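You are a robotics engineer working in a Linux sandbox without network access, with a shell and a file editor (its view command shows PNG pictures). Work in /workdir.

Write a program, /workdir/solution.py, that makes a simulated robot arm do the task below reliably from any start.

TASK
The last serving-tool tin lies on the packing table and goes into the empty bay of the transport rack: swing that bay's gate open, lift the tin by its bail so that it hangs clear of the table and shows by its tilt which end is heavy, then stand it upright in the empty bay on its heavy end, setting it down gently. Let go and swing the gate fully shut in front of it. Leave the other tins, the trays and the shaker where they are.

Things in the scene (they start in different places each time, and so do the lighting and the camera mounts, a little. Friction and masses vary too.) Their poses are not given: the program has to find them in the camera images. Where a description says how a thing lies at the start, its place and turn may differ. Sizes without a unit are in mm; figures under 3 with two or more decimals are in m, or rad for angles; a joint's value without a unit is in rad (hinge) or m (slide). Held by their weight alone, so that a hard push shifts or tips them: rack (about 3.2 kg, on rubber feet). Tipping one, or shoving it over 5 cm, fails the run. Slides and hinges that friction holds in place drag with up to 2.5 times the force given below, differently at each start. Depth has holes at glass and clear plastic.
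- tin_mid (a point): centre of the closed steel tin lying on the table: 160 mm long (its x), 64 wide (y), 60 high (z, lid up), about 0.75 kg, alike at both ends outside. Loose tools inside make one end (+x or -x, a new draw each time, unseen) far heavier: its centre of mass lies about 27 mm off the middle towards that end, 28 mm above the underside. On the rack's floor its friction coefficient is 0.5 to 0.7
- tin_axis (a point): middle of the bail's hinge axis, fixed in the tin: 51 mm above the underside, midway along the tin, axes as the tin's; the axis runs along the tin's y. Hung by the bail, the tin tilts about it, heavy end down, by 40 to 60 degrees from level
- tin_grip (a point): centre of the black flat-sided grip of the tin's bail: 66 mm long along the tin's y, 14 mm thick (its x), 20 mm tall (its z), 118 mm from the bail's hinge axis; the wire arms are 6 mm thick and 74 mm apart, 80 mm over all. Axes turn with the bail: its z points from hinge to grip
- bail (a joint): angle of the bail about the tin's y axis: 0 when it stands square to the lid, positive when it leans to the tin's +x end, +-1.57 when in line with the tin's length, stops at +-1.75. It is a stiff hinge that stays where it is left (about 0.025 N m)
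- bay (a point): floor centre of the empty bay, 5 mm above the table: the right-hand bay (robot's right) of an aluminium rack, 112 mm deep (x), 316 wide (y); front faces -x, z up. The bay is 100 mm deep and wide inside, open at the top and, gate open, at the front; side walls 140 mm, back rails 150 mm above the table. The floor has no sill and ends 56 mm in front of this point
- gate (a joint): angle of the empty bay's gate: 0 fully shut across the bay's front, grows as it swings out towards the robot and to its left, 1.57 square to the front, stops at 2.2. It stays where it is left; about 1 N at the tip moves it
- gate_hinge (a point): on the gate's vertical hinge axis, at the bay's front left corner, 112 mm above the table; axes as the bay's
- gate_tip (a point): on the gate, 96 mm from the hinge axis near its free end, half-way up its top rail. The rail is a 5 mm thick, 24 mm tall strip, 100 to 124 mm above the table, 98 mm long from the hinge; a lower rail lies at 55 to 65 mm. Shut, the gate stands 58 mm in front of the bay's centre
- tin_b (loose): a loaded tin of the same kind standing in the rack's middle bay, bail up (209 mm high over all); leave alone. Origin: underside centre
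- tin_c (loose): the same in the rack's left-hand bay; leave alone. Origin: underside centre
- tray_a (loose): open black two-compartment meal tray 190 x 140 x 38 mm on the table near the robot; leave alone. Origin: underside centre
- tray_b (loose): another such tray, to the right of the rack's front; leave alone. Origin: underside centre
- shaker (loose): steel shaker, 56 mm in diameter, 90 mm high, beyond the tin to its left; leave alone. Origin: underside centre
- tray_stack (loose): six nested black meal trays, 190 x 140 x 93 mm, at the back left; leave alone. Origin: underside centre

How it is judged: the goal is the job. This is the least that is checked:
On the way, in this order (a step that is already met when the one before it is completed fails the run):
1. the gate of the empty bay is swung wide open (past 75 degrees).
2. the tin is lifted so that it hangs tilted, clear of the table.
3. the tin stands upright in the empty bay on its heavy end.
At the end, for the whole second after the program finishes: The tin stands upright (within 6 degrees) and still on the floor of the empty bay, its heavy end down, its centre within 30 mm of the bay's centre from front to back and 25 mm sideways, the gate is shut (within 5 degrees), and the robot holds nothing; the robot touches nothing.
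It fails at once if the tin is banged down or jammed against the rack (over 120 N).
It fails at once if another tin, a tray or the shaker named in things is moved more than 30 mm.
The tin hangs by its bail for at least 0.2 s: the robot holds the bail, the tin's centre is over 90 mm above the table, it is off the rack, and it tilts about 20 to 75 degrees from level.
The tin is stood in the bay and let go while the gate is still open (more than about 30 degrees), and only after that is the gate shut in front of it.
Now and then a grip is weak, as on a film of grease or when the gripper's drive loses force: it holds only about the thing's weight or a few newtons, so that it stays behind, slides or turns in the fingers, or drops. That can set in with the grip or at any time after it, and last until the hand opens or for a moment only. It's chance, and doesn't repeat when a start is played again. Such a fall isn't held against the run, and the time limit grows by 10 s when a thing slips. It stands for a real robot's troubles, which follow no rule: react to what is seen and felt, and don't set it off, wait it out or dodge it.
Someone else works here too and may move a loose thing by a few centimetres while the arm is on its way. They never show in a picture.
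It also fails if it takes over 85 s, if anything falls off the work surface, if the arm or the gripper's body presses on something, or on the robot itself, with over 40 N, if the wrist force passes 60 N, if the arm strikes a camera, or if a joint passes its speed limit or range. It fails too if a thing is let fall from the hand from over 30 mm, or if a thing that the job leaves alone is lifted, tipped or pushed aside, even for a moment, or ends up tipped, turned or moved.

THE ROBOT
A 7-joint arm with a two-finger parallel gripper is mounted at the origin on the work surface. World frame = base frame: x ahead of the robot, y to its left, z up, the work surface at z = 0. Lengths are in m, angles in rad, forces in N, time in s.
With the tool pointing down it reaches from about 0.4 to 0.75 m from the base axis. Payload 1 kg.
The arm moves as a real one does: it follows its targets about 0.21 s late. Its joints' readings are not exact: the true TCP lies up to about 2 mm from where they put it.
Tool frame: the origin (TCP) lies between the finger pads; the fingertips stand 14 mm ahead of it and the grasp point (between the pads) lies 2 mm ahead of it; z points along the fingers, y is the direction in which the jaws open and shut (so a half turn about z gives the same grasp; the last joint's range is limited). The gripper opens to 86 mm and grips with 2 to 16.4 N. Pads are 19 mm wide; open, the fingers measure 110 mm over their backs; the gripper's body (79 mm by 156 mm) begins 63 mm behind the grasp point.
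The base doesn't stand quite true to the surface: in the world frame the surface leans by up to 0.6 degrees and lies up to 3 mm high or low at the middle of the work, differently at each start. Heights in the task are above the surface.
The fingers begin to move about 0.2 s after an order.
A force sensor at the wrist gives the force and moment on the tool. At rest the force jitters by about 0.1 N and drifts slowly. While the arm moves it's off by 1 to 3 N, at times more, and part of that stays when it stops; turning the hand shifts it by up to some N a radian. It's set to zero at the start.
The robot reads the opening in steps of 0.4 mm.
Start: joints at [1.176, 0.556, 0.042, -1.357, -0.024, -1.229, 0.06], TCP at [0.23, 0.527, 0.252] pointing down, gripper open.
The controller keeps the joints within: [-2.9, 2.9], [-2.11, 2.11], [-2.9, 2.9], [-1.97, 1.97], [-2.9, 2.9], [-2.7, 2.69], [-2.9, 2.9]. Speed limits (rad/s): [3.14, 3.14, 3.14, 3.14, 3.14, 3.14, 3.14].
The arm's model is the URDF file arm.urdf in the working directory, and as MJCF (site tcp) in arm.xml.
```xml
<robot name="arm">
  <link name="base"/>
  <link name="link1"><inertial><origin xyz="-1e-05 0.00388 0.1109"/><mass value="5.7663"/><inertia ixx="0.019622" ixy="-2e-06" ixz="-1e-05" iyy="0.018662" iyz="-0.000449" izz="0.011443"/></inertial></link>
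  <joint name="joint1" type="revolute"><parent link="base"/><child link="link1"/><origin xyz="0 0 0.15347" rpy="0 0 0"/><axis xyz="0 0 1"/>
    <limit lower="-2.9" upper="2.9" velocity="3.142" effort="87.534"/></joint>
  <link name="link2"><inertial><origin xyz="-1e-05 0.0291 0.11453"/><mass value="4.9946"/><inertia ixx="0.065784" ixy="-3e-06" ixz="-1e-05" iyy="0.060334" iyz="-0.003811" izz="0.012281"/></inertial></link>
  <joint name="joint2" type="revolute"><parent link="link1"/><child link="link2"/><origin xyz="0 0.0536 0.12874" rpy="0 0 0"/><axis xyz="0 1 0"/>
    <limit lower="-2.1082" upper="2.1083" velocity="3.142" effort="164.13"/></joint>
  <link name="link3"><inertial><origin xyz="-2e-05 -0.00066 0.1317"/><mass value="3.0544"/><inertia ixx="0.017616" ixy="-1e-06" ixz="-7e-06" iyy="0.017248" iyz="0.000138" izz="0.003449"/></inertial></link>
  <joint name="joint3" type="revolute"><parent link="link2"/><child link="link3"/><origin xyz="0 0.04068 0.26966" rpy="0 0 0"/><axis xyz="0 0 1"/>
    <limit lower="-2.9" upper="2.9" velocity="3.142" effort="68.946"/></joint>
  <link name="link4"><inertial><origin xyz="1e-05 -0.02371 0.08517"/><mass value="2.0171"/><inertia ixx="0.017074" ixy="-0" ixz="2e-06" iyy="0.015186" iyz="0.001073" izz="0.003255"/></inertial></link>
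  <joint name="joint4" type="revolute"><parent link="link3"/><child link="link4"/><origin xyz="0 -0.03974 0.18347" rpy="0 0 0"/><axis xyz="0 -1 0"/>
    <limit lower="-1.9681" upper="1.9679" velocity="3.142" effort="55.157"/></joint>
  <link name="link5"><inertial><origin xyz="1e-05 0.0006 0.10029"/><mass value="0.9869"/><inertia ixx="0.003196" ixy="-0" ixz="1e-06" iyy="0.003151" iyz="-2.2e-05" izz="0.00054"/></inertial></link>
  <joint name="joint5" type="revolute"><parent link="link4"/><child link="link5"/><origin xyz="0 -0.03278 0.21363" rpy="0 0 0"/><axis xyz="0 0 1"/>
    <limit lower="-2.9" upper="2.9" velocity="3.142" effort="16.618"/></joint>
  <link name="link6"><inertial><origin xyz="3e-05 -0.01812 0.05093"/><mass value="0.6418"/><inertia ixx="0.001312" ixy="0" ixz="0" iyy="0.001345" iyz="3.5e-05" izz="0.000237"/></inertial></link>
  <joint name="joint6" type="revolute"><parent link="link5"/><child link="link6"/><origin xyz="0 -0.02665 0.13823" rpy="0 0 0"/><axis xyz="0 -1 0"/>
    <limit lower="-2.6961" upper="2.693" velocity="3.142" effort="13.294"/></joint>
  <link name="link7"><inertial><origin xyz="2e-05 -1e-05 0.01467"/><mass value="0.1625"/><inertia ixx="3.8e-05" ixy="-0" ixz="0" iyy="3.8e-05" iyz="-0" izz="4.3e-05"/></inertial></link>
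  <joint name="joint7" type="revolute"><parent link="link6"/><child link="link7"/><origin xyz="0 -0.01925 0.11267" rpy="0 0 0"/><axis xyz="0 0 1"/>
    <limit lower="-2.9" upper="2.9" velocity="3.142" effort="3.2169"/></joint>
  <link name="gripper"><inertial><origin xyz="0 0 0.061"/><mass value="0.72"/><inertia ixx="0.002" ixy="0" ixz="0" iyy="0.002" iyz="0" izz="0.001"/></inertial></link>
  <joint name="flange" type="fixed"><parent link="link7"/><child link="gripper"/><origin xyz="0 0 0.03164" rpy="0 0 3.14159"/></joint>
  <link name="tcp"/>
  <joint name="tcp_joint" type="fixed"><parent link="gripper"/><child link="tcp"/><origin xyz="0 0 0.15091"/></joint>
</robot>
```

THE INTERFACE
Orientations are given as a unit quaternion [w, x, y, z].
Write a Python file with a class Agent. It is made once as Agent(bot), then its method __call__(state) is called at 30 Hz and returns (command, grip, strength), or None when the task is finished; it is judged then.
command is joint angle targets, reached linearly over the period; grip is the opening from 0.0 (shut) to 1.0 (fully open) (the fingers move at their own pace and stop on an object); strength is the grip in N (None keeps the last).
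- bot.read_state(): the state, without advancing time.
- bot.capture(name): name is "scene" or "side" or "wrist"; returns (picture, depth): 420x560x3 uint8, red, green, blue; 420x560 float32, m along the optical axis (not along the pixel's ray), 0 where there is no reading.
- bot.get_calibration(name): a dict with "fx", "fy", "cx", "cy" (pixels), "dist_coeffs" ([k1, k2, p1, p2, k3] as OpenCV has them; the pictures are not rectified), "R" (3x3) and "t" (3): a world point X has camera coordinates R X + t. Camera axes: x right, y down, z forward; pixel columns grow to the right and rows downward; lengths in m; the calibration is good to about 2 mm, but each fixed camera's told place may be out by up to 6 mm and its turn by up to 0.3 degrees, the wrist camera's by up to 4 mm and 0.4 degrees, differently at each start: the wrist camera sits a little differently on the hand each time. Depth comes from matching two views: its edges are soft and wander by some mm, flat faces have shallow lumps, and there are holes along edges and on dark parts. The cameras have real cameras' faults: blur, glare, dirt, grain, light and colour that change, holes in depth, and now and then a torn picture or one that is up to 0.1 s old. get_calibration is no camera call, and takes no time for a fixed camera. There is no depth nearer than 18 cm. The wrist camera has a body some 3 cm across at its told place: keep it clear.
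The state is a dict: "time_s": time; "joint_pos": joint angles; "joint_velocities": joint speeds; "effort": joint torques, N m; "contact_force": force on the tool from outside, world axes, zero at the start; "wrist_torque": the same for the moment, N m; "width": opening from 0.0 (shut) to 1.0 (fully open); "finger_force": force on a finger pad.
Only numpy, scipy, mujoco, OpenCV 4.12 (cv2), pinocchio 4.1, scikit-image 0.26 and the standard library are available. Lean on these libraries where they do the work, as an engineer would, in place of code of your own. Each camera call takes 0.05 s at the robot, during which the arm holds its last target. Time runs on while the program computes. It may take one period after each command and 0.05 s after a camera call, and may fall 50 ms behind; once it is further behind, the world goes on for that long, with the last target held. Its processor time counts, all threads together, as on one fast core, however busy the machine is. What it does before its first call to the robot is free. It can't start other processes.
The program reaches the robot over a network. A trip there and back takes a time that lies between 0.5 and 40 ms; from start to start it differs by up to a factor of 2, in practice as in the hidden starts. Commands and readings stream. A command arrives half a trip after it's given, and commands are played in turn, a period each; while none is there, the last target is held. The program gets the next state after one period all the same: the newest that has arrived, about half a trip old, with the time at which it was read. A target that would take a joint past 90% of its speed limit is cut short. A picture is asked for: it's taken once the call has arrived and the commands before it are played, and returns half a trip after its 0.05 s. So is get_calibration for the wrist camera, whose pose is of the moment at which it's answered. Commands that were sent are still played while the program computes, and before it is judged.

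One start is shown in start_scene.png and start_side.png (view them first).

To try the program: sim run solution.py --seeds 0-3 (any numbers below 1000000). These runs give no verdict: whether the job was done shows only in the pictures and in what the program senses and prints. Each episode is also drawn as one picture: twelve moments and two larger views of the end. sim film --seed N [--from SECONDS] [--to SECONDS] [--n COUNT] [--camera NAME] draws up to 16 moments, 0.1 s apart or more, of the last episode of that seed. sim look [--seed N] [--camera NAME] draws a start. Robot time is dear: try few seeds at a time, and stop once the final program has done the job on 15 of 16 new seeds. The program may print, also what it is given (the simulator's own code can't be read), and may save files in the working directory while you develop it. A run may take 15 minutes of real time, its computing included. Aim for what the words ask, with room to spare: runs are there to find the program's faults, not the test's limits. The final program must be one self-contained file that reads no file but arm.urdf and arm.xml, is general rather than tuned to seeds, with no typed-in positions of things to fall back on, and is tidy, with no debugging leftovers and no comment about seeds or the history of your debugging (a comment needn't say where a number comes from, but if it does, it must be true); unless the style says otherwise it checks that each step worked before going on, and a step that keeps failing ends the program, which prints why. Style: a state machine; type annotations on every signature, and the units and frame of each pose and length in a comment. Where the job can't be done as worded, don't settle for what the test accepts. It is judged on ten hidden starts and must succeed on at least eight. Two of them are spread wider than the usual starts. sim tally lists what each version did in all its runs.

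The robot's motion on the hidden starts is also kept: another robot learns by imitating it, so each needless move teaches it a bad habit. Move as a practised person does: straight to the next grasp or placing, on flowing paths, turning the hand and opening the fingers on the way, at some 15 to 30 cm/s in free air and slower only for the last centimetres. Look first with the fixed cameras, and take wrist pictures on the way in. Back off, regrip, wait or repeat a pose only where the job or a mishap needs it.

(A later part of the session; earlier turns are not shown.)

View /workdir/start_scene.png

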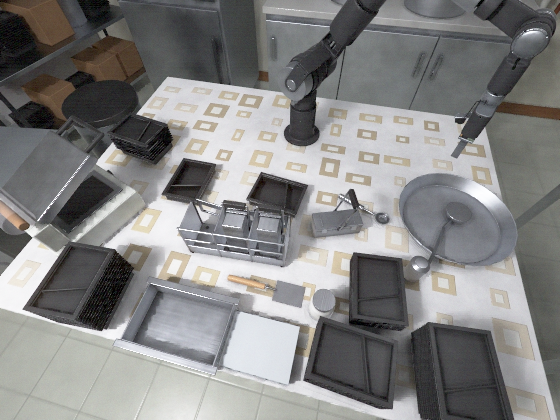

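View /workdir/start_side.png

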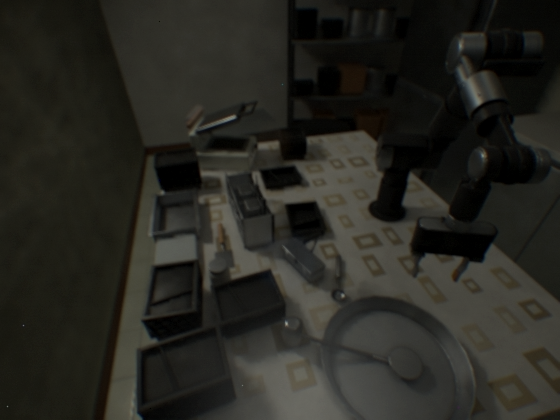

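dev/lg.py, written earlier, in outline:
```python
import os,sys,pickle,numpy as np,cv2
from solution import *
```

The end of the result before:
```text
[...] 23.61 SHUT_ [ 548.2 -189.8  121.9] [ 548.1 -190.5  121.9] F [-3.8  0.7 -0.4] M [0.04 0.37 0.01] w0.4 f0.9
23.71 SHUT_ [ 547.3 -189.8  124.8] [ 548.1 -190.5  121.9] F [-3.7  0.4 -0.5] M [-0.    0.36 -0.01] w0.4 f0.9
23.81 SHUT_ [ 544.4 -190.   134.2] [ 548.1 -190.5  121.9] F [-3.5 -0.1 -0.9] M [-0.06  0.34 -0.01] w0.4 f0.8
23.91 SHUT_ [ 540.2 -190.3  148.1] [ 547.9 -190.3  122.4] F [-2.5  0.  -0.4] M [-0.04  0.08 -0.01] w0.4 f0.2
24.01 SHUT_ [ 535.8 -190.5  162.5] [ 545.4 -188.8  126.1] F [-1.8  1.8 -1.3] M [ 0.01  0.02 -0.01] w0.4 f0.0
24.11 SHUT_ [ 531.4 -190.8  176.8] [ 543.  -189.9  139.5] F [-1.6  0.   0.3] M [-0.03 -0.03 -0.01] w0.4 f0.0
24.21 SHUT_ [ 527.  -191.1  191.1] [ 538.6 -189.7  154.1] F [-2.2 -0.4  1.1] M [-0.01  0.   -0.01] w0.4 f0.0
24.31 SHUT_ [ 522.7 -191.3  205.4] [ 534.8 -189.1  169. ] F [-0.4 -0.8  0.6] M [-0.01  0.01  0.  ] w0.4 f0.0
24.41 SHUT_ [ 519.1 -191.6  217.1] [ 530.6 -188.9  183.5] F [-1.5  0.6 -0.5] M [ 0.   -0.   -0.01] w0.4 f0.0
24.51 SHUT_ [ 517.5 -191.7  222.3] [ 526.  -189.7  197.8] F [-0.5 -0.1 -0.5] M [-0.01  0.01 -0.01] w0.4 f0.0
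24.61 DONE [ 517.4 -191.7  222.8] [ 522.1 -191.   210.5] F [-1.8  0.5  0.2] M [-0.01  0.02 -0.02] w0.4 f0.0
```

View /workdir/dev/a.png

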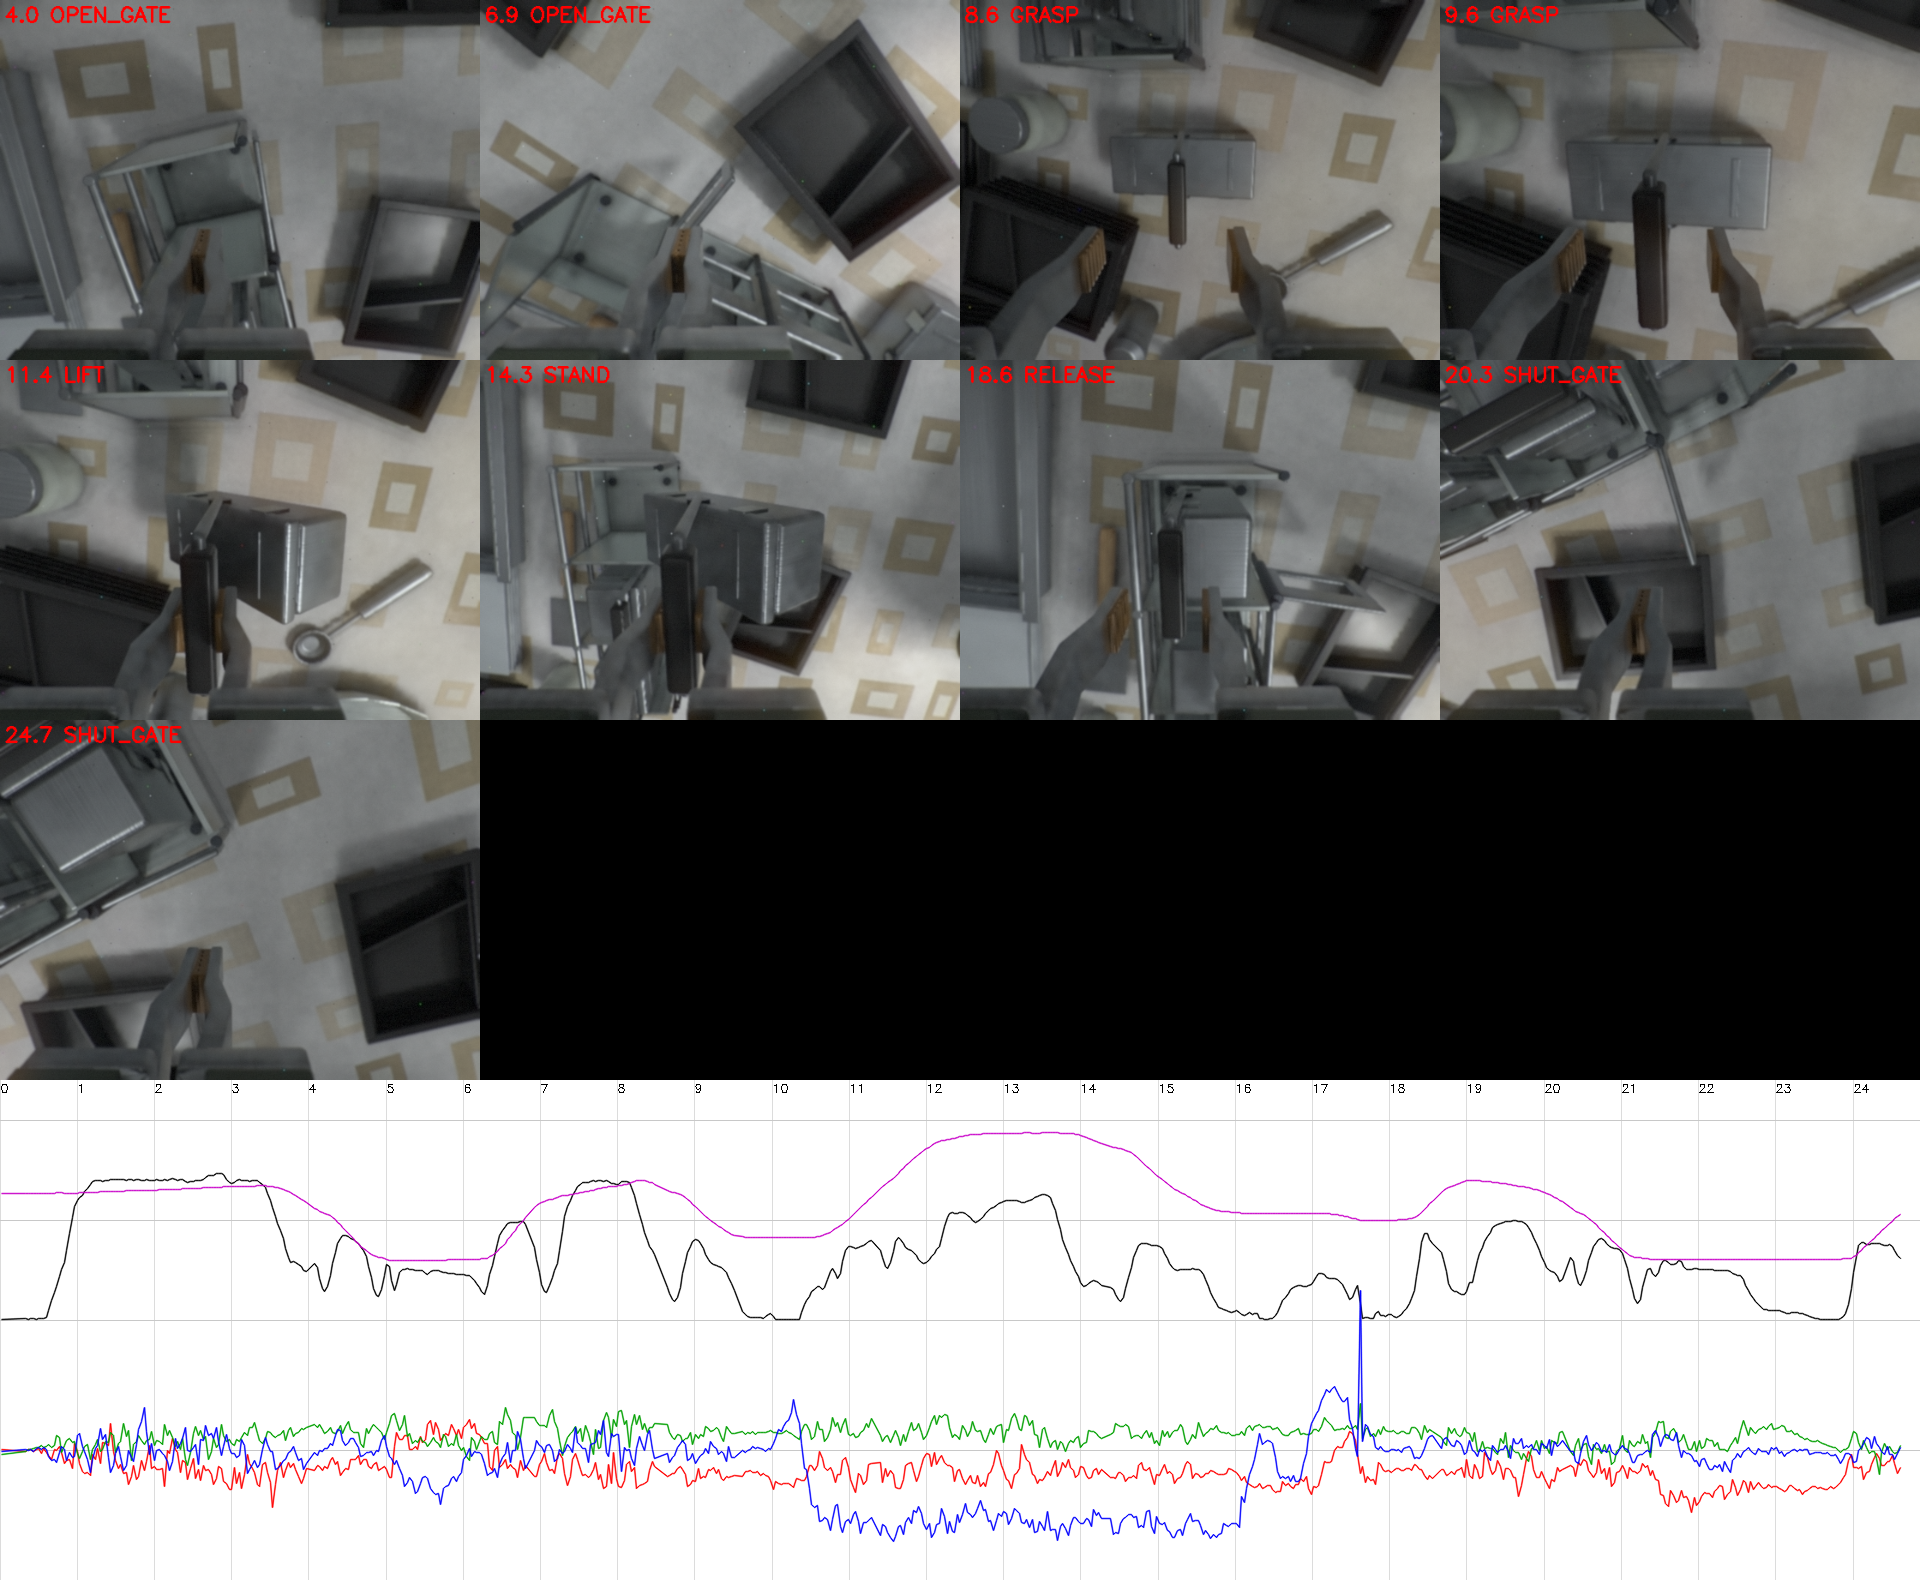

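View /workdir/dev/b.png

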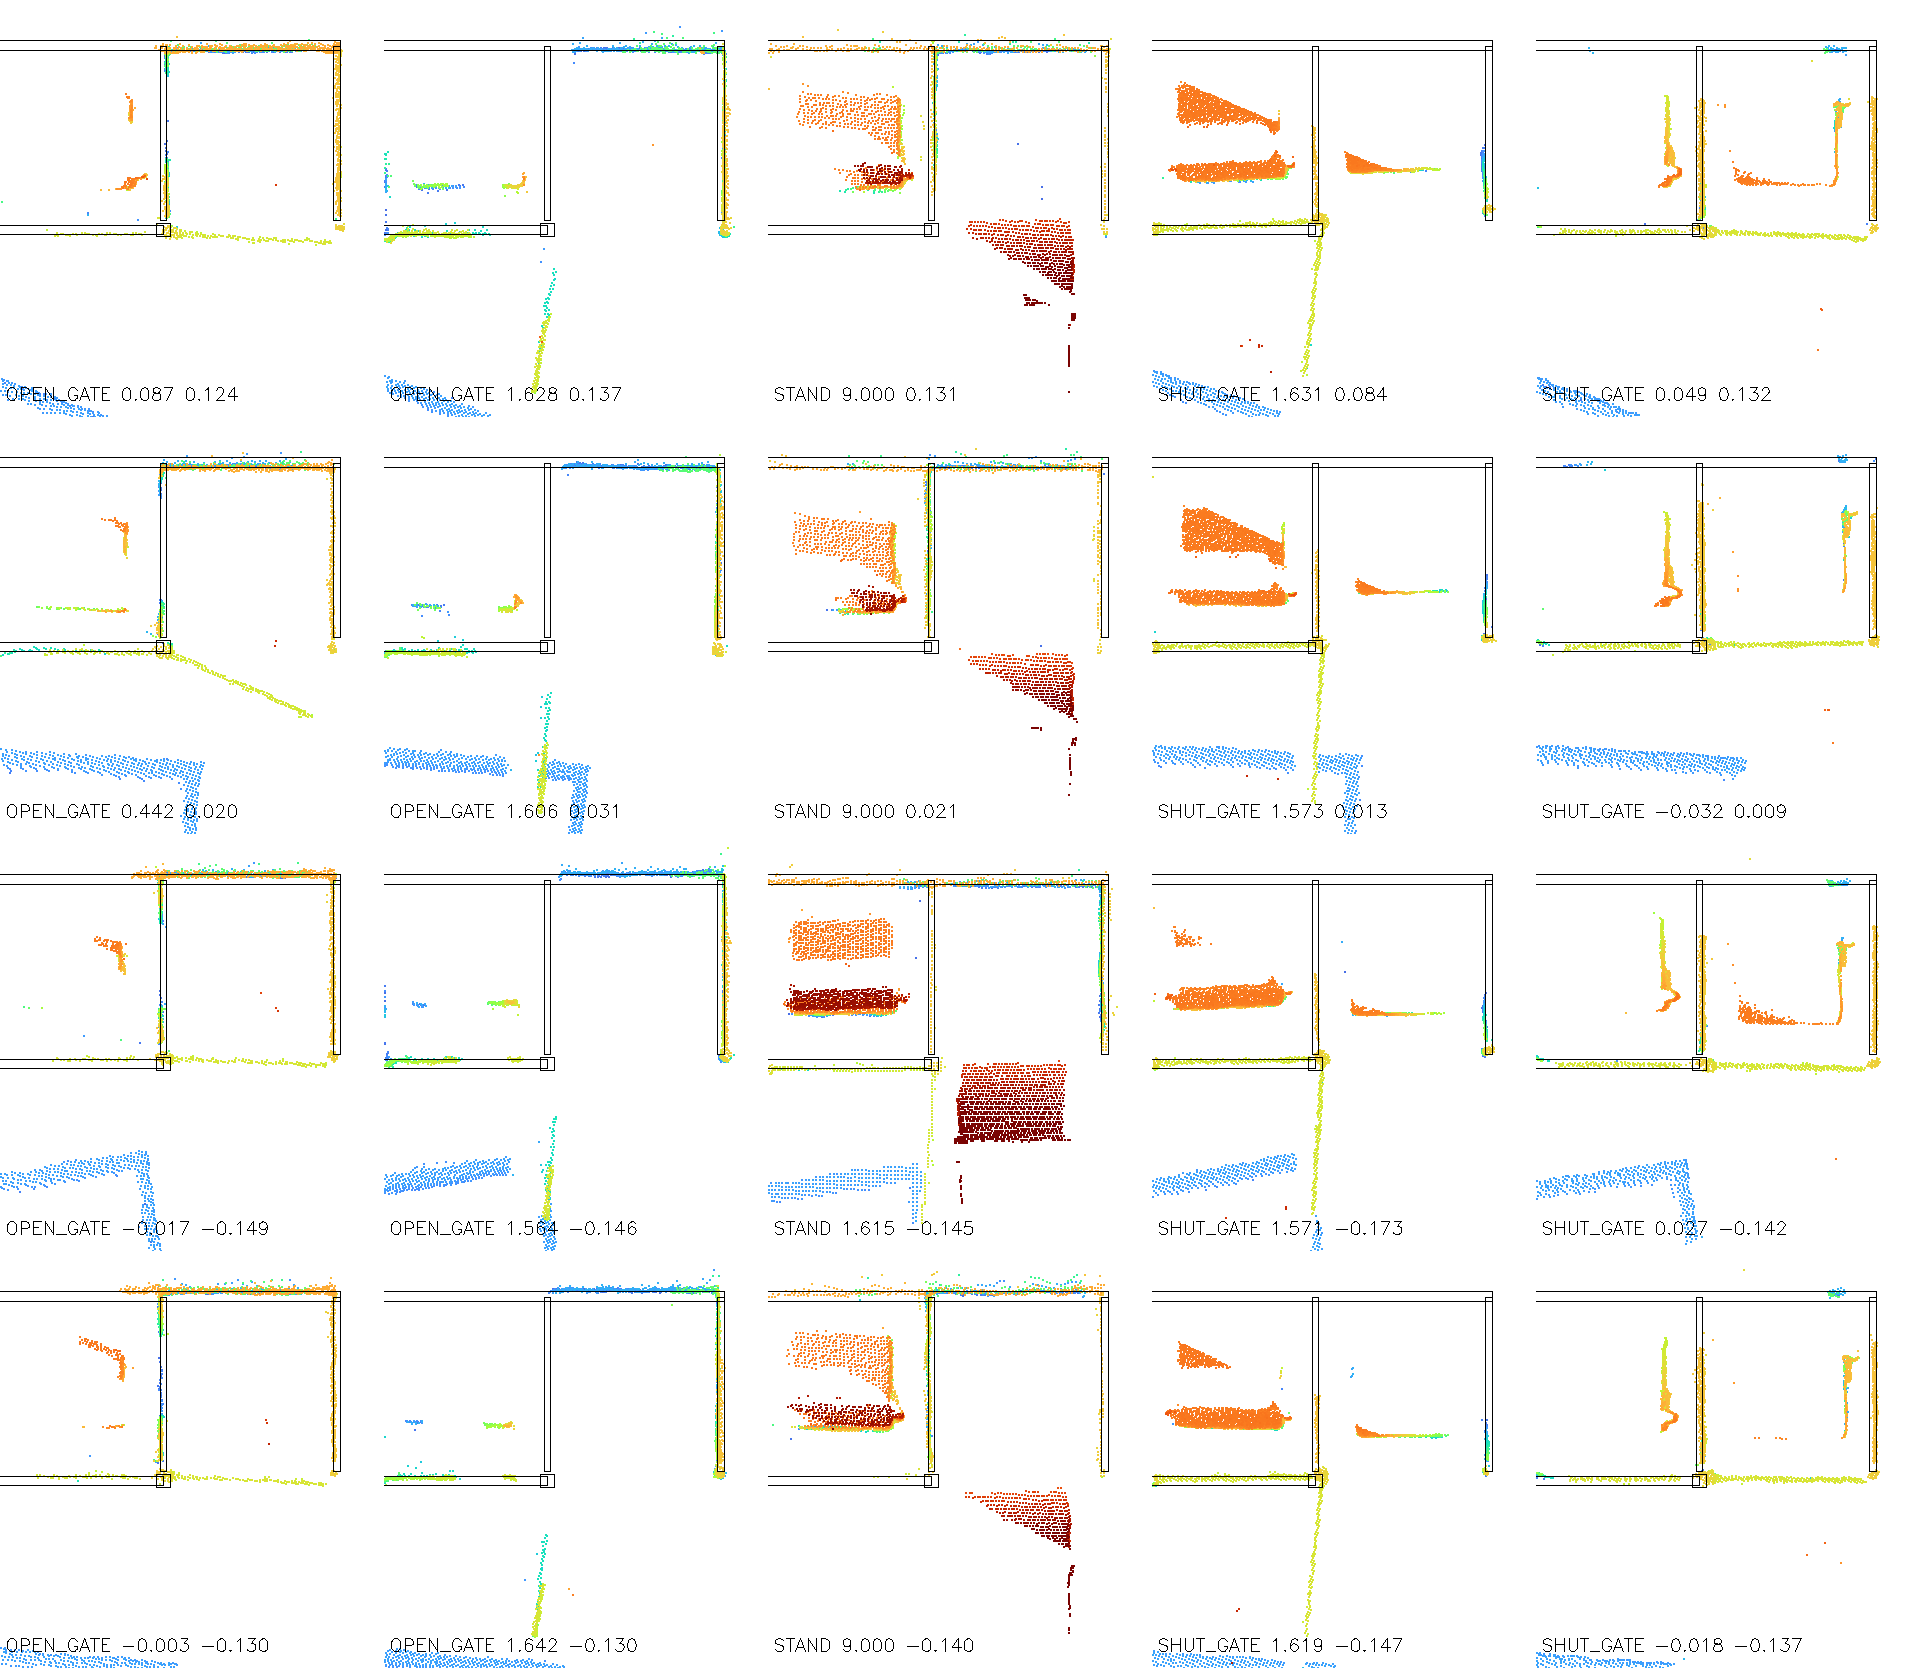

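```bash
cd /workdir; python dev/lg.py 8 15.9 18.0 2; echo; python dev/lg.py 9 15.6 17.7 3; echo;python dev/lg.py 11 15.6 17.7 3; python dev/lg.py 8 9.5 10.8 3; cat > dev/t3.py <<'E'
from lg import *
arm=Arm()
for i in map(int,sys.argv[1:]):
    cal,log,pics=load(i)
    T=np.array([l['st']['time_s'] for l in log]);P=np.array([arm.forward(l['st']['joint_pos'])[0] for l in log]);V=np.gradient(P,T,axis=0)
    for p in pics:
        if p['name']!='wrist':continue
        v=np.array([np.interp(p['t']-.05,T,V[:,k]) for k in range(3)])
        r=fit_rack(p['pts'],Rack(*p['rack']),(.025,.006),.001) if p['state'] not in('GRASP','LIFT') else None
        k=np.searchsorted(T,p['t']-1e-4)
        print(i,p['state'][:5],'v',v.round(2),'table',round(1e3*p['plane']@[*p['tcp'][:2],1],1),p['plane'][:2],'tcp',p['tcp'].round(3),r and np.round([r.x,r.y,r.yaw],4),'gap',round(T[min(k,len(T)-1)]-T[k-1],3))
E
python dev/t3.py 8 9 10 11
```

```text
15.92 STAND [ 580.8 -155.4  213.2] [ 578.1 -155.6  216.3] F [-1.8  1.8 -7.7] M [-0.03 -0.02 -0.04] w13.8 f16.4
15.98 STAND [ 581.3 -155.3  212.3] [ 578.4 -155.5  215.3] F [-2.2  1.5 -7.4] M [-0.03 -0.01 -0.04] w13.8 f16.4
16.05 STAND [ 581.7 -155.2  211.4] [ 578.5 -155.3  214.1] F [-2.7  1.6 -7.8] M [-0.    0.06 -0.05] w13.8 f16.4
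16.12 STAND [ 582.2 -155.2  210.5] [ 579.1 -155.3  213.8] F [-2.7  1.4 -5.2] M [ 0.04  0.22 -0.03] w13.8 f16.4
16.18 STAND [ 579.8 -155.5  213.6] [ 579.8 -155.5  213.6] F [-3.4  2.4 -2.5] M [ 0.05  0.33 -0.05] w14.2 f16.4
16.25 STAND [ 580.2 -155.4  213.7] [ 580.6 -155.6  213.6] F [-3.7  2.3 -0.9] M [ 0.09  0.44 -0.04] w14.2 f16.4
16.32 STAND [ 581.4 -155.2  213.8] [ 581.4 -155.9  213.5] F [-3.3  2.5  1.6] M [ 0.11  0.53 -0.03] w14.2 f16.4
16.38 STAND [ 583.7 -154.9  214. ] [ 581.3 -155.7  213.6] F [-3.7  2.3  0.8] M [ 0.11  0.49 -0.04] w14.2 f16.4
16.45 STAND [ 587.1 -154.5  214.1] [ 581.3 -155.8  213.6] F [-3.5  2.3  0.9] M [ 0.12  0.49 -0.05] w14.2 f16.4
16.52 STAND [ 591.4 -153.9  214.2] [ 581.5 -155.8  213.6] F [-4.3  2.1 -0.7] M [ 0.1   0.52 -0.06] w14.2 f16.4
16.58 STAND [ 596.  -153.3  214. ] [ 582.5 -155.8  213.7] F [-4.1  1.9 -2.9] M [ 0.04  0.46 -0.04] w14.2 f16.4
16.65 STAND [ 600.6 -152.7  213.6] [ 585.1 -155.4  213.7] F [-3.6  1.4 -2.9] M [-0.09  0.42 -0.04] w14.2 f16.4
16.72 STAND [ 605.2 -152.1  212.9] [ 588.7 -154.9  213.7] F [-3.6  1.8 -3.2] M [-0.1   0.37 -0.04] w14.2 f16.4
16.78 STAND [ 609.7 -151.5  212. ] [ 592.9 -154.1  213.6] F [-3.5  2.  -3.2] M [-0.1   0.36 -0.05] w14.2 f16.4
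16.85 STAND [ 614.2 -150.9  210.9] [ 597.4 -153.3  213.6] F [-2.8  1.5 -2.9] M [-0.08  0.38 -0.04] w14.2 f16.4
16.92 STAND [ 618.7 -150.3  209.6] [ 601.9 -152.8  213.5] F [-2.7  1.5 -0.3] M [-0.04  0.46 -0.04] w14.2 f16.4
16.98 STAND [ 623.  -149.7  208.1] [ 606.4 -152.4  213.6] F [-4.5  1.7  2.7] M [-0.02  0.58 -0.05] w14.2 f16.5
17.05 STAND [ 627.3 -149.1  206.3] [ 611.5 -152.   213.7] F [-3.7  2.1  3.6] M [ 0.07  0.51 -0.05] w14.2 f16.4
17.12 STAND [ 631.5 -148.6  204.4] [ 617.7 -151.   213.4] F [-2.4  2.4  4.9] M [ 0.13  0.16 -0.04] w13.8 f16.4
17.18 STAND [ 635.1 -148.1  202.5] [ 623.5 -150.   212.6] F [-1.2  2.9  6.1] M [ 0.16 -0.13 -0.05] w13.8 f16.4
17.25 STAND [ 637.8 -147.8  201. ] [ 628.9 -149.3  211.5] F [-1.2  2.5  6.1] M [ 0.21 -0.34 -0.06] w13.8 f16.4
17.32 STAND [ 639.5 -147.5  199.9] [ 634.1 -148.5  210. ] F [0.3 2.  5.7] M [ 0.25 -0.57 -0.06] w13.8 f16.4
17.38 STAND [ 640.2 -147.4  199.4] [ 638.7 -147.6  208.2] F [0.2 2.1 4.9] M [ 0.19 -0.77 -0.06] w13.8 f16.4
17.45 STAND [ 640.4 -147.4  199.3] [ 642.4 -147.   206.2] F [1.3 2.4 5.2] M [ 0.13 -0.91 -0.04] w13.8 f16.5
17.52 STAND [ 640.4 -147.4  199.3] [ 643.5 -146.7  203.7] F [1.7 2.2 2.2] M [ 0.02 -0.82 -0.02] w13.8 f16.4
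17.58 RELEA [ 641.3 -146.3  200.3] [ 641.3 -146.3  200.3] F [-0.5  2.  -0.6] M [-0.08 -0.39 -0.03] w13.8 f16.4
17.65 RELEA [ 641.3 -146.3  200.3] [ 639.6 -146.2  198.9] F [-1.6  1.1  0.9] M [-0.12 -0.01 -0.04] w13.8 f16.4
17.72 RELEA [ 641.3 -146.3  200.3] [ 639.7 -145.9  198.9] F [-2.7  2.2  2.3] M [-0.14  0.18 -0.04] w13.8 f16.4
17.78 RELEA [ 641.3 -146.3  200.3] [ 639.9 -145.9  198.9] F [-2.9  1.6  1.4] M [-0.22  0.27 -0.06] w13.8 f16.4
17.85 RELEA [ 641.3 -146.3  200.3] [ 640.8 -145.7  198.9] F [-1.3  2.   0. ] M [-0.   -0.01 -0.03] w17.1 f0.0
17.92 RELEA [ 641.3 -146.3  200.4] [ 641.1 -145.2  199. ] F [-2.   2.3 -0.1] M [ 0.02  0.03 -0.03] w26.5 f0.0
17.98 RELEA [ 641.3 -146.3  201.7] [ 641.4 -145.4  199.4] F [-2.1  1.9 -0.2] M [-0.    0.01 -0.04] w33.8 f0.0

15.60 STAND [ 606.1 -163.9  214.9] [ 604.4 -163.5  218.8] F [-0.3 -0.5 -8.1] M [-0.03 -0.03 -0.01] w13.8 f16.4
15.70 STAND [ 606.7 -163.9  213.6] [ 605.6 -163.1  217.5] F [ 0.4 -0.9 -7.4] M [-0.03 -0.05  0.  ] w13.8 f16.4
15.80 STAND [ 607.4 -163.9  212.2] [ 606.1 -162.8  215.8] F [-0.3 -0.7 -7.7] M [-0.02  0.    0.  ] w13.8 f16.4
15.90 STAND [ 608.1 -163.8  210.9] [ 607.  -162.7  214.3] F [-0.8 -0.6 -7.3] M [-0.02 -0.   -0.  ] w13.8 f16.4
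16.00 STAND [ 608.8 -163.8  209.6] [ 607.8 -162.9  214.1] F [-0.7 -0.5 -3.9] M [ 0.07  0.17 -0.01] w13.8 f16.4
16.10 STAND [ 608.5 -163.   214. ] [ 608.6 -163.6  213.9] F [-1.7  0.3 -0.9] M [ 0.2   0.33 -0.01] w13.8 f16.4
16.20 STAND [ 610.7 -163.   214. ] [ 609.7 -163.7  213.9] F [-0.9  0.1 -0.1] M [ 0.22  0.2  -0.01] w13.8 f16.4
16.30 STAND [ 615.5 -162.8  213.8] [ 609.8 -163.4  214. ] F [-1.  -0.2 -1.7] M [ 0.12  0.22 -0.  ] w13.8 f16.4
16.40 STAND [ 622.1 -162.6  213.1] [ 610.5 -163.4  214. ] F [-1.9 -0.5 -1.9] M [ 0.11  0.25 -0.  ] w13.8 f16.4
16.50 STAND [ 628.9 -162.4  211.9] [ 613.2 -163.8  214. ] F [-2.1 -0.2 -1.7] M [ 0.15  0.35 -0.02] w13.8 f16.4
16.60 STAND [ 635.7 -162.2  210.2] [ 618.6 -164.4  213.6] F [-1.6  0.5 -1.6] M [ 0.19  0.22 -0.03] w13.8 f16.4
16.70 STAND [ 642.4 -162.   208. ] [ 625.3 -164.1  212.8] F [-1.3 -0.9 -0.3] M [ 0.21  0.16 -0.02] w13.8 f16.4
16.80 STAND [ 648.8 -161.8  205.3] [ 632.7 -163.2  211.2] F [ 0.2  0.3 -2.1] M [ 0.05  0.   -0.03] w13.8 f16.4
16.90 STAND [ 654.5 -161.6  202.4] [ 639.3 -163.   209.3] F [-0.6  0.5 -1.5] M [ 0.04 -0.04 -0.02] w13.8 f16.4
17.00 STAND [ 658.3 -161.5  200.2] [ 646.  -162.5  206.7] F [ 0.2 -0.5 -1.1] M [-0.02 -0.15 -0.01] w13.8 f16.4
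17.10 STAND [ 659.9 -161.4  199.3] [ 652.  -162.2  203.9] F [ 0.9  0.1 -0.8] M [-0.07 -0.27 -0.  ] w13.8 f16.4
17.20 STAND [ 660.  -161.4  199.1] [ 656.3 -161.9  201.3] F [ 1.2 -0.3 -1.7] M [-0.13 -0.31 -0.  ] w13.8 f16.4
17.30 RELEA [ 658.1 -161.6  199.8] [ 658.1 -161.6  199.8] F [ 0.  -0.6 -0.4] M [-0.13 -0.07  0.01] w13.8 f16.4
17.40 RELEA [ 658.1 -161.6  199.8] [ 658.7 -161.5  199.8] F [-1.7 -0.6  0.6] M [-0.15  0.26 -0.02] w13.8 f16.4
17.50 RELEA [ 658.1 -161.6  199.8] [ 658.7 -161.3  199.8] F [-1.8 -1.   0.7] M [-0.27  0.28 -0.02] w13.8 f16.4
17.60 RELEA [ 658.1 -161.6  199.8] [ 659.5 -160.3  199.6] F [-0.2 -0.7 -0.2] M [-0.06 -0.01  0.01] w21.4 f0.0
17.70 RELEA [ 658.1 -161.6  201.2] [ 659.4 -160.4  199.9] F [ 0.3 -0.4  0.1] M [-0.03 -0.   -0.  ] w33.8 f0.0

15.60 STAND [ 576.7 -175.5  210.8] [ 573.5 -175.2  215.5] F [-1.6  0.  -7.1] M [-0. -0.  0.] w13.8 f16.4
15.70 STAND [ 577.4 -175.6  209.5] [ 575.1 -175.7  213.6] F [-0.9  0.5 -6.5] M [ 0.01 -0.04  0.  ] w13.8 f16.4
15.80 STAND [ 578.1 -175.7  208.2] [ 576.4 -176.1  212.3] F [-0.8  0.7 -6.2] M [-0.03 -0.07 -0.  ] w13.8 f16.4
15.90 STAND [ 578.7 -175.8  206.8] [ 576.8 -176.1  210.7] F [-0.7  1.  -6.7] M [ 0.01 -0.01  0.01] w13.8 f16.4
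16.00 STAND [ 579.4 -175.9  205.5] [ 577.7 -176.5  210.3] F [-1.8  0.5 -3. ] M [ 0.08  0.13 -0.01] w13.8 f16.4
16.10 STAND [ 578.5 -176.7  210.3] [ 579.1 -176.9  210.1] F [-2.   1.5  0.3] M [ 0.18  0.17 -0.02] w13.8 f16.4
16.20 STAND [ 580.7 -177.   210.1] [ 580.8 -177.1  209.8] F [-0.4  1.   0.6] M [ 0.15 -0.06 -0.01] w13.8 f16.4
16.30 STAND [ 585.4 -177.6  209.5] [ 580.6 -177.   209.9] F [-0.4  0.9 -0.8] M [ 0.13 -0.11 -0.02] w13.8 f16.4
16.40 STAND [ 591.9 -178.5  208.4] [ 580.9 -177.1  209.9] F [-0.2  0.7 -2.4] M [ 0.1  -0.15 -0.02] w13.8 f16.4
16.50 STAND [ 598.6 -179.4  206.7] [ 582.8 -177.7  209.8] F [-1.1  0.6 -1.2] M [ 0.2   0.12 -0.01] w13.8 f16.4
16.60 STAND [ 605.2 -180.2  204.5] [ 587.8 -178.4  209.1] F [-1.6  0.3 -0.8] M [ 0.22  0.18 -0.01] w13.8 f16.4
16.70 STAND [ 611.6 -181.1  201.8] [ 595.2 -178.4  207.5] F [-1.7  0.6 -1.3] M [ 0.05  0.03 -0.03] w13.8 f16.4
16.80 STAND [ 617.3 -181.9  198.9] [ 601.6 -179.2  205.6] F [-1.7  0.1 -1.6] M [ 0.06  0.   -0.03] w13.8 f16.4
16.90 STAND [ 621.  -182.4  196.7] [ 608.3 -179.5  203.1] F [-1.2 -0.3  0.5] M [-0.06 -0.04 -0.02] w13.8 f16.4
17.00 STAND [ 622.6 -182.6  195.7] [ 614.2 -180.4  200.3] F [ 0.3 -0.4 -2.1] M [-0.02 -0.12 -0.  ] w13.8 f16.4
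17.10 STAND [ 622.8 -182.6  195.6] [ 618.8 -181.1  197.7] F [ 0.3  1.6 -1.9] M [ 0.   -0.19 -0.  ] w13.8 f16.4
17.20 STAND [ 622.8 -182.6  195.5] [ 621.4 -181.5  196.2] F [-0.4  0.7 -1.9] M [ 0.03 -0.22 -0.01] w13.8 f16.4
17.30 RELEA [ 622.1 -181.7  195.9] [ 622.1 -181.7  195.9] F [-1.2  1.1 -0.8] M [ 0.1  -0.05 -0.01] w13.8 f16.4
17.40 RELEA [ 622.1 -181.7  195.9] [ 622.5 -181.8  195.9] F [-1.7  1.5  0.2] M [ 0.16  0.11 -0.01] w13.8 f16.4
17.50 RELEA [ 622.1 -181.7  195.9] [ 622.5 -181.8  195.9] F [-1.4  1.5  0.1] M [ 0.19  0.11 -0.01] w13.8 f16.4
17.60 RELEA [ 622.1 -181.7  195.9] [ 622.2 -183.6  196.2] F [-0.2  0.3  0.6] M [-0.01  0.01  0.01] w20.0 f0.0
17.70 RELEA [ 622.1 -181.7  197.3] [ 621.4 -184.9  196.4] F [-1.  -0.2 -0.2] M [-0.04  0.01  0.  ] w33.4 f0.0
9.51 GRASP [519.2 206.1 164.2] [518.5 205.9 169.7] F [-2.6  1.7 -0.8] M [-0.02  0.11 -0.04] w59.9 f0.0
9.68 GRASP [519.2 206.1 164.2] [519.8 205.7 165.5] F [-2.2  1.7 -0.1] M [-0.02  0.12 -0.03] w59.9 f0.0
9.78 GRASP [519.2 206.1 164.2] [519.8 205.9 165.1] F [-2.2  1.6  0.2] M [-0.02  0.1  -0.03] w51.2 f0.0
9.88 GRASP [519.2 206.1 164.2] [519.5 206.  164.7] F [-2.4  1.7  0. ] M [ 0.    0.11 -0.04] w34.1 f0.0
9.98 GRASP [519.2 206.1 164.2] [518.8 205.9 164.3] F [-3.1  2.   0.1] M [-0.01  0.25 -0.02] w16.0 f0.3
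10.08 LIFT [519.3 206.1 164.2] [518.4 205.8 164.2] F [-3.4  1.7  2.1] M [-0.01  0.44 -0.01] w14.2 f16.3
10.18 LIFT [521.1 206.4 165.1] [518.4 205.9 164.2] F [-3.4  1.9  2.8] M [-0.02  0.38  0.01] w14.2 f16.3
10.28 LIFT [527.1 207.1 167.8] [518.4 205.8 164.2] F [-3.8  1.5  5.1] M [-0.05  0.41  0.01] w14.2 f16.3
10.38 LIFT [534.  207.9 172.4] [518.4 205.8 164.2] F [-3.   1.9  0.6] M [ 0.07  0.14 -0.  ] w14.2 f16.2
10.48 LIFT [536.9 208.2 180. ] [521.8 206.1 164.7] F [-1.5  1.9 -3.8] M [0.12 0.08 0.05] w14.2 f16.3
10.58 LIFT [537.1 208.2 191.9] [527.5 206.4 166.1] F [-1.6  2.9 -5.5] M [ 0.11 -0.    0.01] w14.2 f16.3
10.68 LIFT [537.1 208.2 206.6] [531.8 205.9 170.6] F [-1.8  0.9 -6.8] M [ 0.02 -0.06 -0.04] w14.2 f16.3
10.78 LIFT [537.1 208.2 221.6] [532.6 205.3 179.4] F [-2.2  3.3 -7. ] M [-0.03  0.05 -0.04] w14.2 f16.3
8 OPEN_ v [ 0.02 -0.01 -0.1 ] table -0.2 [-0.0083  0.003 ] tcp [ 0.593 -0.175  0.233] [ 0.6245 -0.1506  0.1235] gap 0.108
8 OPEN_ v [ 0.   -0.01  0.18] table 0.5 [-0.007  -0.0002] tcp [ 0.484 -0.122  0.21 ] [ 0.6229 -0.1505  0.1367] gap 0.108
8 GRASP v [ 0.02  0.09 -0.07] table 0.2 [-0.0081 -0.0009] tcp [0.503 0.192 0.27 ] None gap 0.158
8 GRASP v [ 0.01 -0.   -0.05] table 0.5 [-0.0068 -0.0009] tcp [0.519 0.206 0.169] None gap 0.108
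8 LIFT v [0.01 0.   0.15] table 7.6 [-0.0057 -0.0016] tcp [0.535 0.208 0.251] None gap 0.117
8 STAND v [ 0.05 -0.01 -0.05] table -0.1 [-0.0088  0.0015] tcp [ 0.518 -0.163  0.352] [ 0.6244 -0.1494  0.1308] gap 0.117
8 RELEA v [ 0.   -0.    0.15] table 1.1 [-0.0058  0.004 ] tcp [ 0.641 -0.147  0.243] [ 0.6255 -0.1512  0.157 ] gap 0.117
8 SHUT_ v [-0.02  0.01 -0.09] table -0.3 [-0.0132  0.0023] tcp [ 0.479 -0.087  0.235] [ 0.6099 -0.1518  0.0836] gap 0.108
8 SHUT_ v [-0.03 -0.01  0.12] table -0.3 [-0.0138  0.0009] tcp [ 0.521 -0.191  0.213] [ 0.6201 -0.1482  0.1321] gap 0.0
9 OPEN_ v [ 0.02 -0.01 -0.1 ] table -3.1 [0.0131 0.0049] tcp [ 0.579 -0.184  0.234] [ 0.6372 -0.1638  0.0195] gap 0.108
9 OPEN_ v [ 0.   -0.01  0.18] table -0.4 [0.0122 0.0006] tcp [ 0.501 -0.121  0.209] [ 0.6365 -0.1605  0.0313] gap 0.108
9 GRASP v [ 0.01  0.09 -0.08] table -1.6 [0.0114 0.0025] tcp [0.458 0.209 0.267] None gap 0.117
9 GRASP v [ 0.01 -0.   -0.05] table -0.1 [0.0131 0.0016] tcp [0.476 0.208 0.165] None gap 0.117
9 LIFT v [ 0.01 -0.    0.15] table 1.5 [0.0116 0.0049] tcp [0.504 0.196 0.251] None gap 0.117
9 STAND v [ 0.04 -0.01 -0.06] table -0.2 [0.0116 0.0052] tcp [ 0.528 -0.165  0.35 ] [ 0.6379 -0.1631  0.0207] gap 0.108
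9 RELEA v [ 0.   -0.    0.15] table 7.9 [0.0157 0.0083] tcp [ 0.658 -0.162  0.241] [ 0.6381 -0.1628  0.0136] gap 0.108
9 SHUT_ v [-0.01  0.01 -0.09] table -6.3 [0.0086 0.0056] tcp [ 0.499 -0.086  0.237] [ 0.6312 -0.158   0.0127] gap 0.108
9 SHUT_ v [-0.01 -0.    0.13] table -0.2 [0.005  0.0062] tcp [ 0.539 -0.19   0.209] [ 0.6334 -0.1592  0.0092] gap 0.0
10 OPEN_ v [-0.   -0.   -0.11] table 2.6 [0.0041 0.0053] tcp [ 0.506 -0.179  0.232] [ 0.5436 -0.1652 -0.1485] gap 0.117
10 OPEN_ v [ 0.01 -0.01  0.18] table 4.3 [0.0016 0.0005] tcp [ 0.415 -0.101  0.208] [ 0.5448 -0.1592 -0.1457] gap 0.125
10 GRASP v [ 0.01  0.08 -0.07] table 4.3 [-0.0057  0.0079] tcp [0.535 0.24  0.27 ] None gap 0.117
10 GRASP v [-0.01  0.   -0.04] table 4.7 [-0.0069  0.0067] tcp [0.536 0.25  0.173] None gap 0.117
10 LIFT v [ 0.   -0.01  0.15] table 6.1 [-0.0066  0.0077] tcp [0.526 0.257 0.25 ] None gap 0.125
10 STAND v [ 0.04 -0.01 -0.06] table 2.4 [-0.0097  0.0071] tcp [ 0.438 -0.149  0.358] [ 0.5469 -0.166  -0.1447] gap 0.117
10 RELEA v [-0.   -0.    0.14] table 2.6 [-0.0106  0.0063] tcp [ 0.562 -0.17   0.243] [ 0.5466 -0.1661 -0.1423] gap 0.117
10 SHUT_ v [-0.01  0.01 -0.09] table 2.4 [0.001  0.0113] tcp [ 0.421 -0.069  0.235] [ 0.5389 -0.1634 -0.1727] gap 0.125
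10 SHUT_ v [-0.03  0.01  0.12] table 2.2 [0.0021 0.0077] tcp [ 0.444 -0.178  0.216] [ 0.5462 -0.1629 -0.1417] gap 0.0
11 OPEN_ v [ 0.   -0.01 -0.11] table -3.9 [-0.0018  0.0094] tcp [ 0.569 -0.189  0.233] [ 0.6035 -0.1776 -0.1298] gap 0.117
11 OPEN_ v [ 0.   -0.    0.18] table 2.8 [-0.0023  0.0102] tcp [ 0.474 -0.116  0.207] [ 0.6047 -0.1773 -0.1296] gap 0.117
11 GRASP v [ 0.01  0.1  -0.07] table -2.3 [-0.0037  0.0052] tcp [0.537 0.164 0.266] None gap 0.117
11 GRASP v [-0.01 -0.   -0.04] table -1.2 [-0.0024  0.0031] tcp [0.513 0.174 0.166] None gap 0.117
11 LIFT v [ 0.01 -0.    0.15] table -1.9 [-0.0026  0.0073] tcp [0.489 0.178 0.248] None gap 0.117
11 STAND v [ 0.04 -0.01 -0.05] table -4.6 [-0.0029  0.0075] tcp [ 0.497 -0.162  0.349] [ 0.6021 -0.1777 -0.1398] gap 0.117
11 RELEA v [-0.    0.    0.15] table -4.5 [-0.0007  0.0114] tcp [ 0.622 -0.182  0.241] [ 0.6044 -0.1771 -0.1431] gap 0.108
11 SHUT_ v [-0.01  0.01 -0.09] table -4.4 [-0.004   0.0051] tcp [ 0.479 -0.076  0.231] [ 0.5978 -0.1772 -0.1473] gap 0.117
11 SHUT_ v [-0.03  0.    0.12] table -1.1 [-0.0023  0.0043] tcp [ 0.503 -0.196  0.209] [ 0.6013 -0.1761 -0.1375] gap 0.0
```

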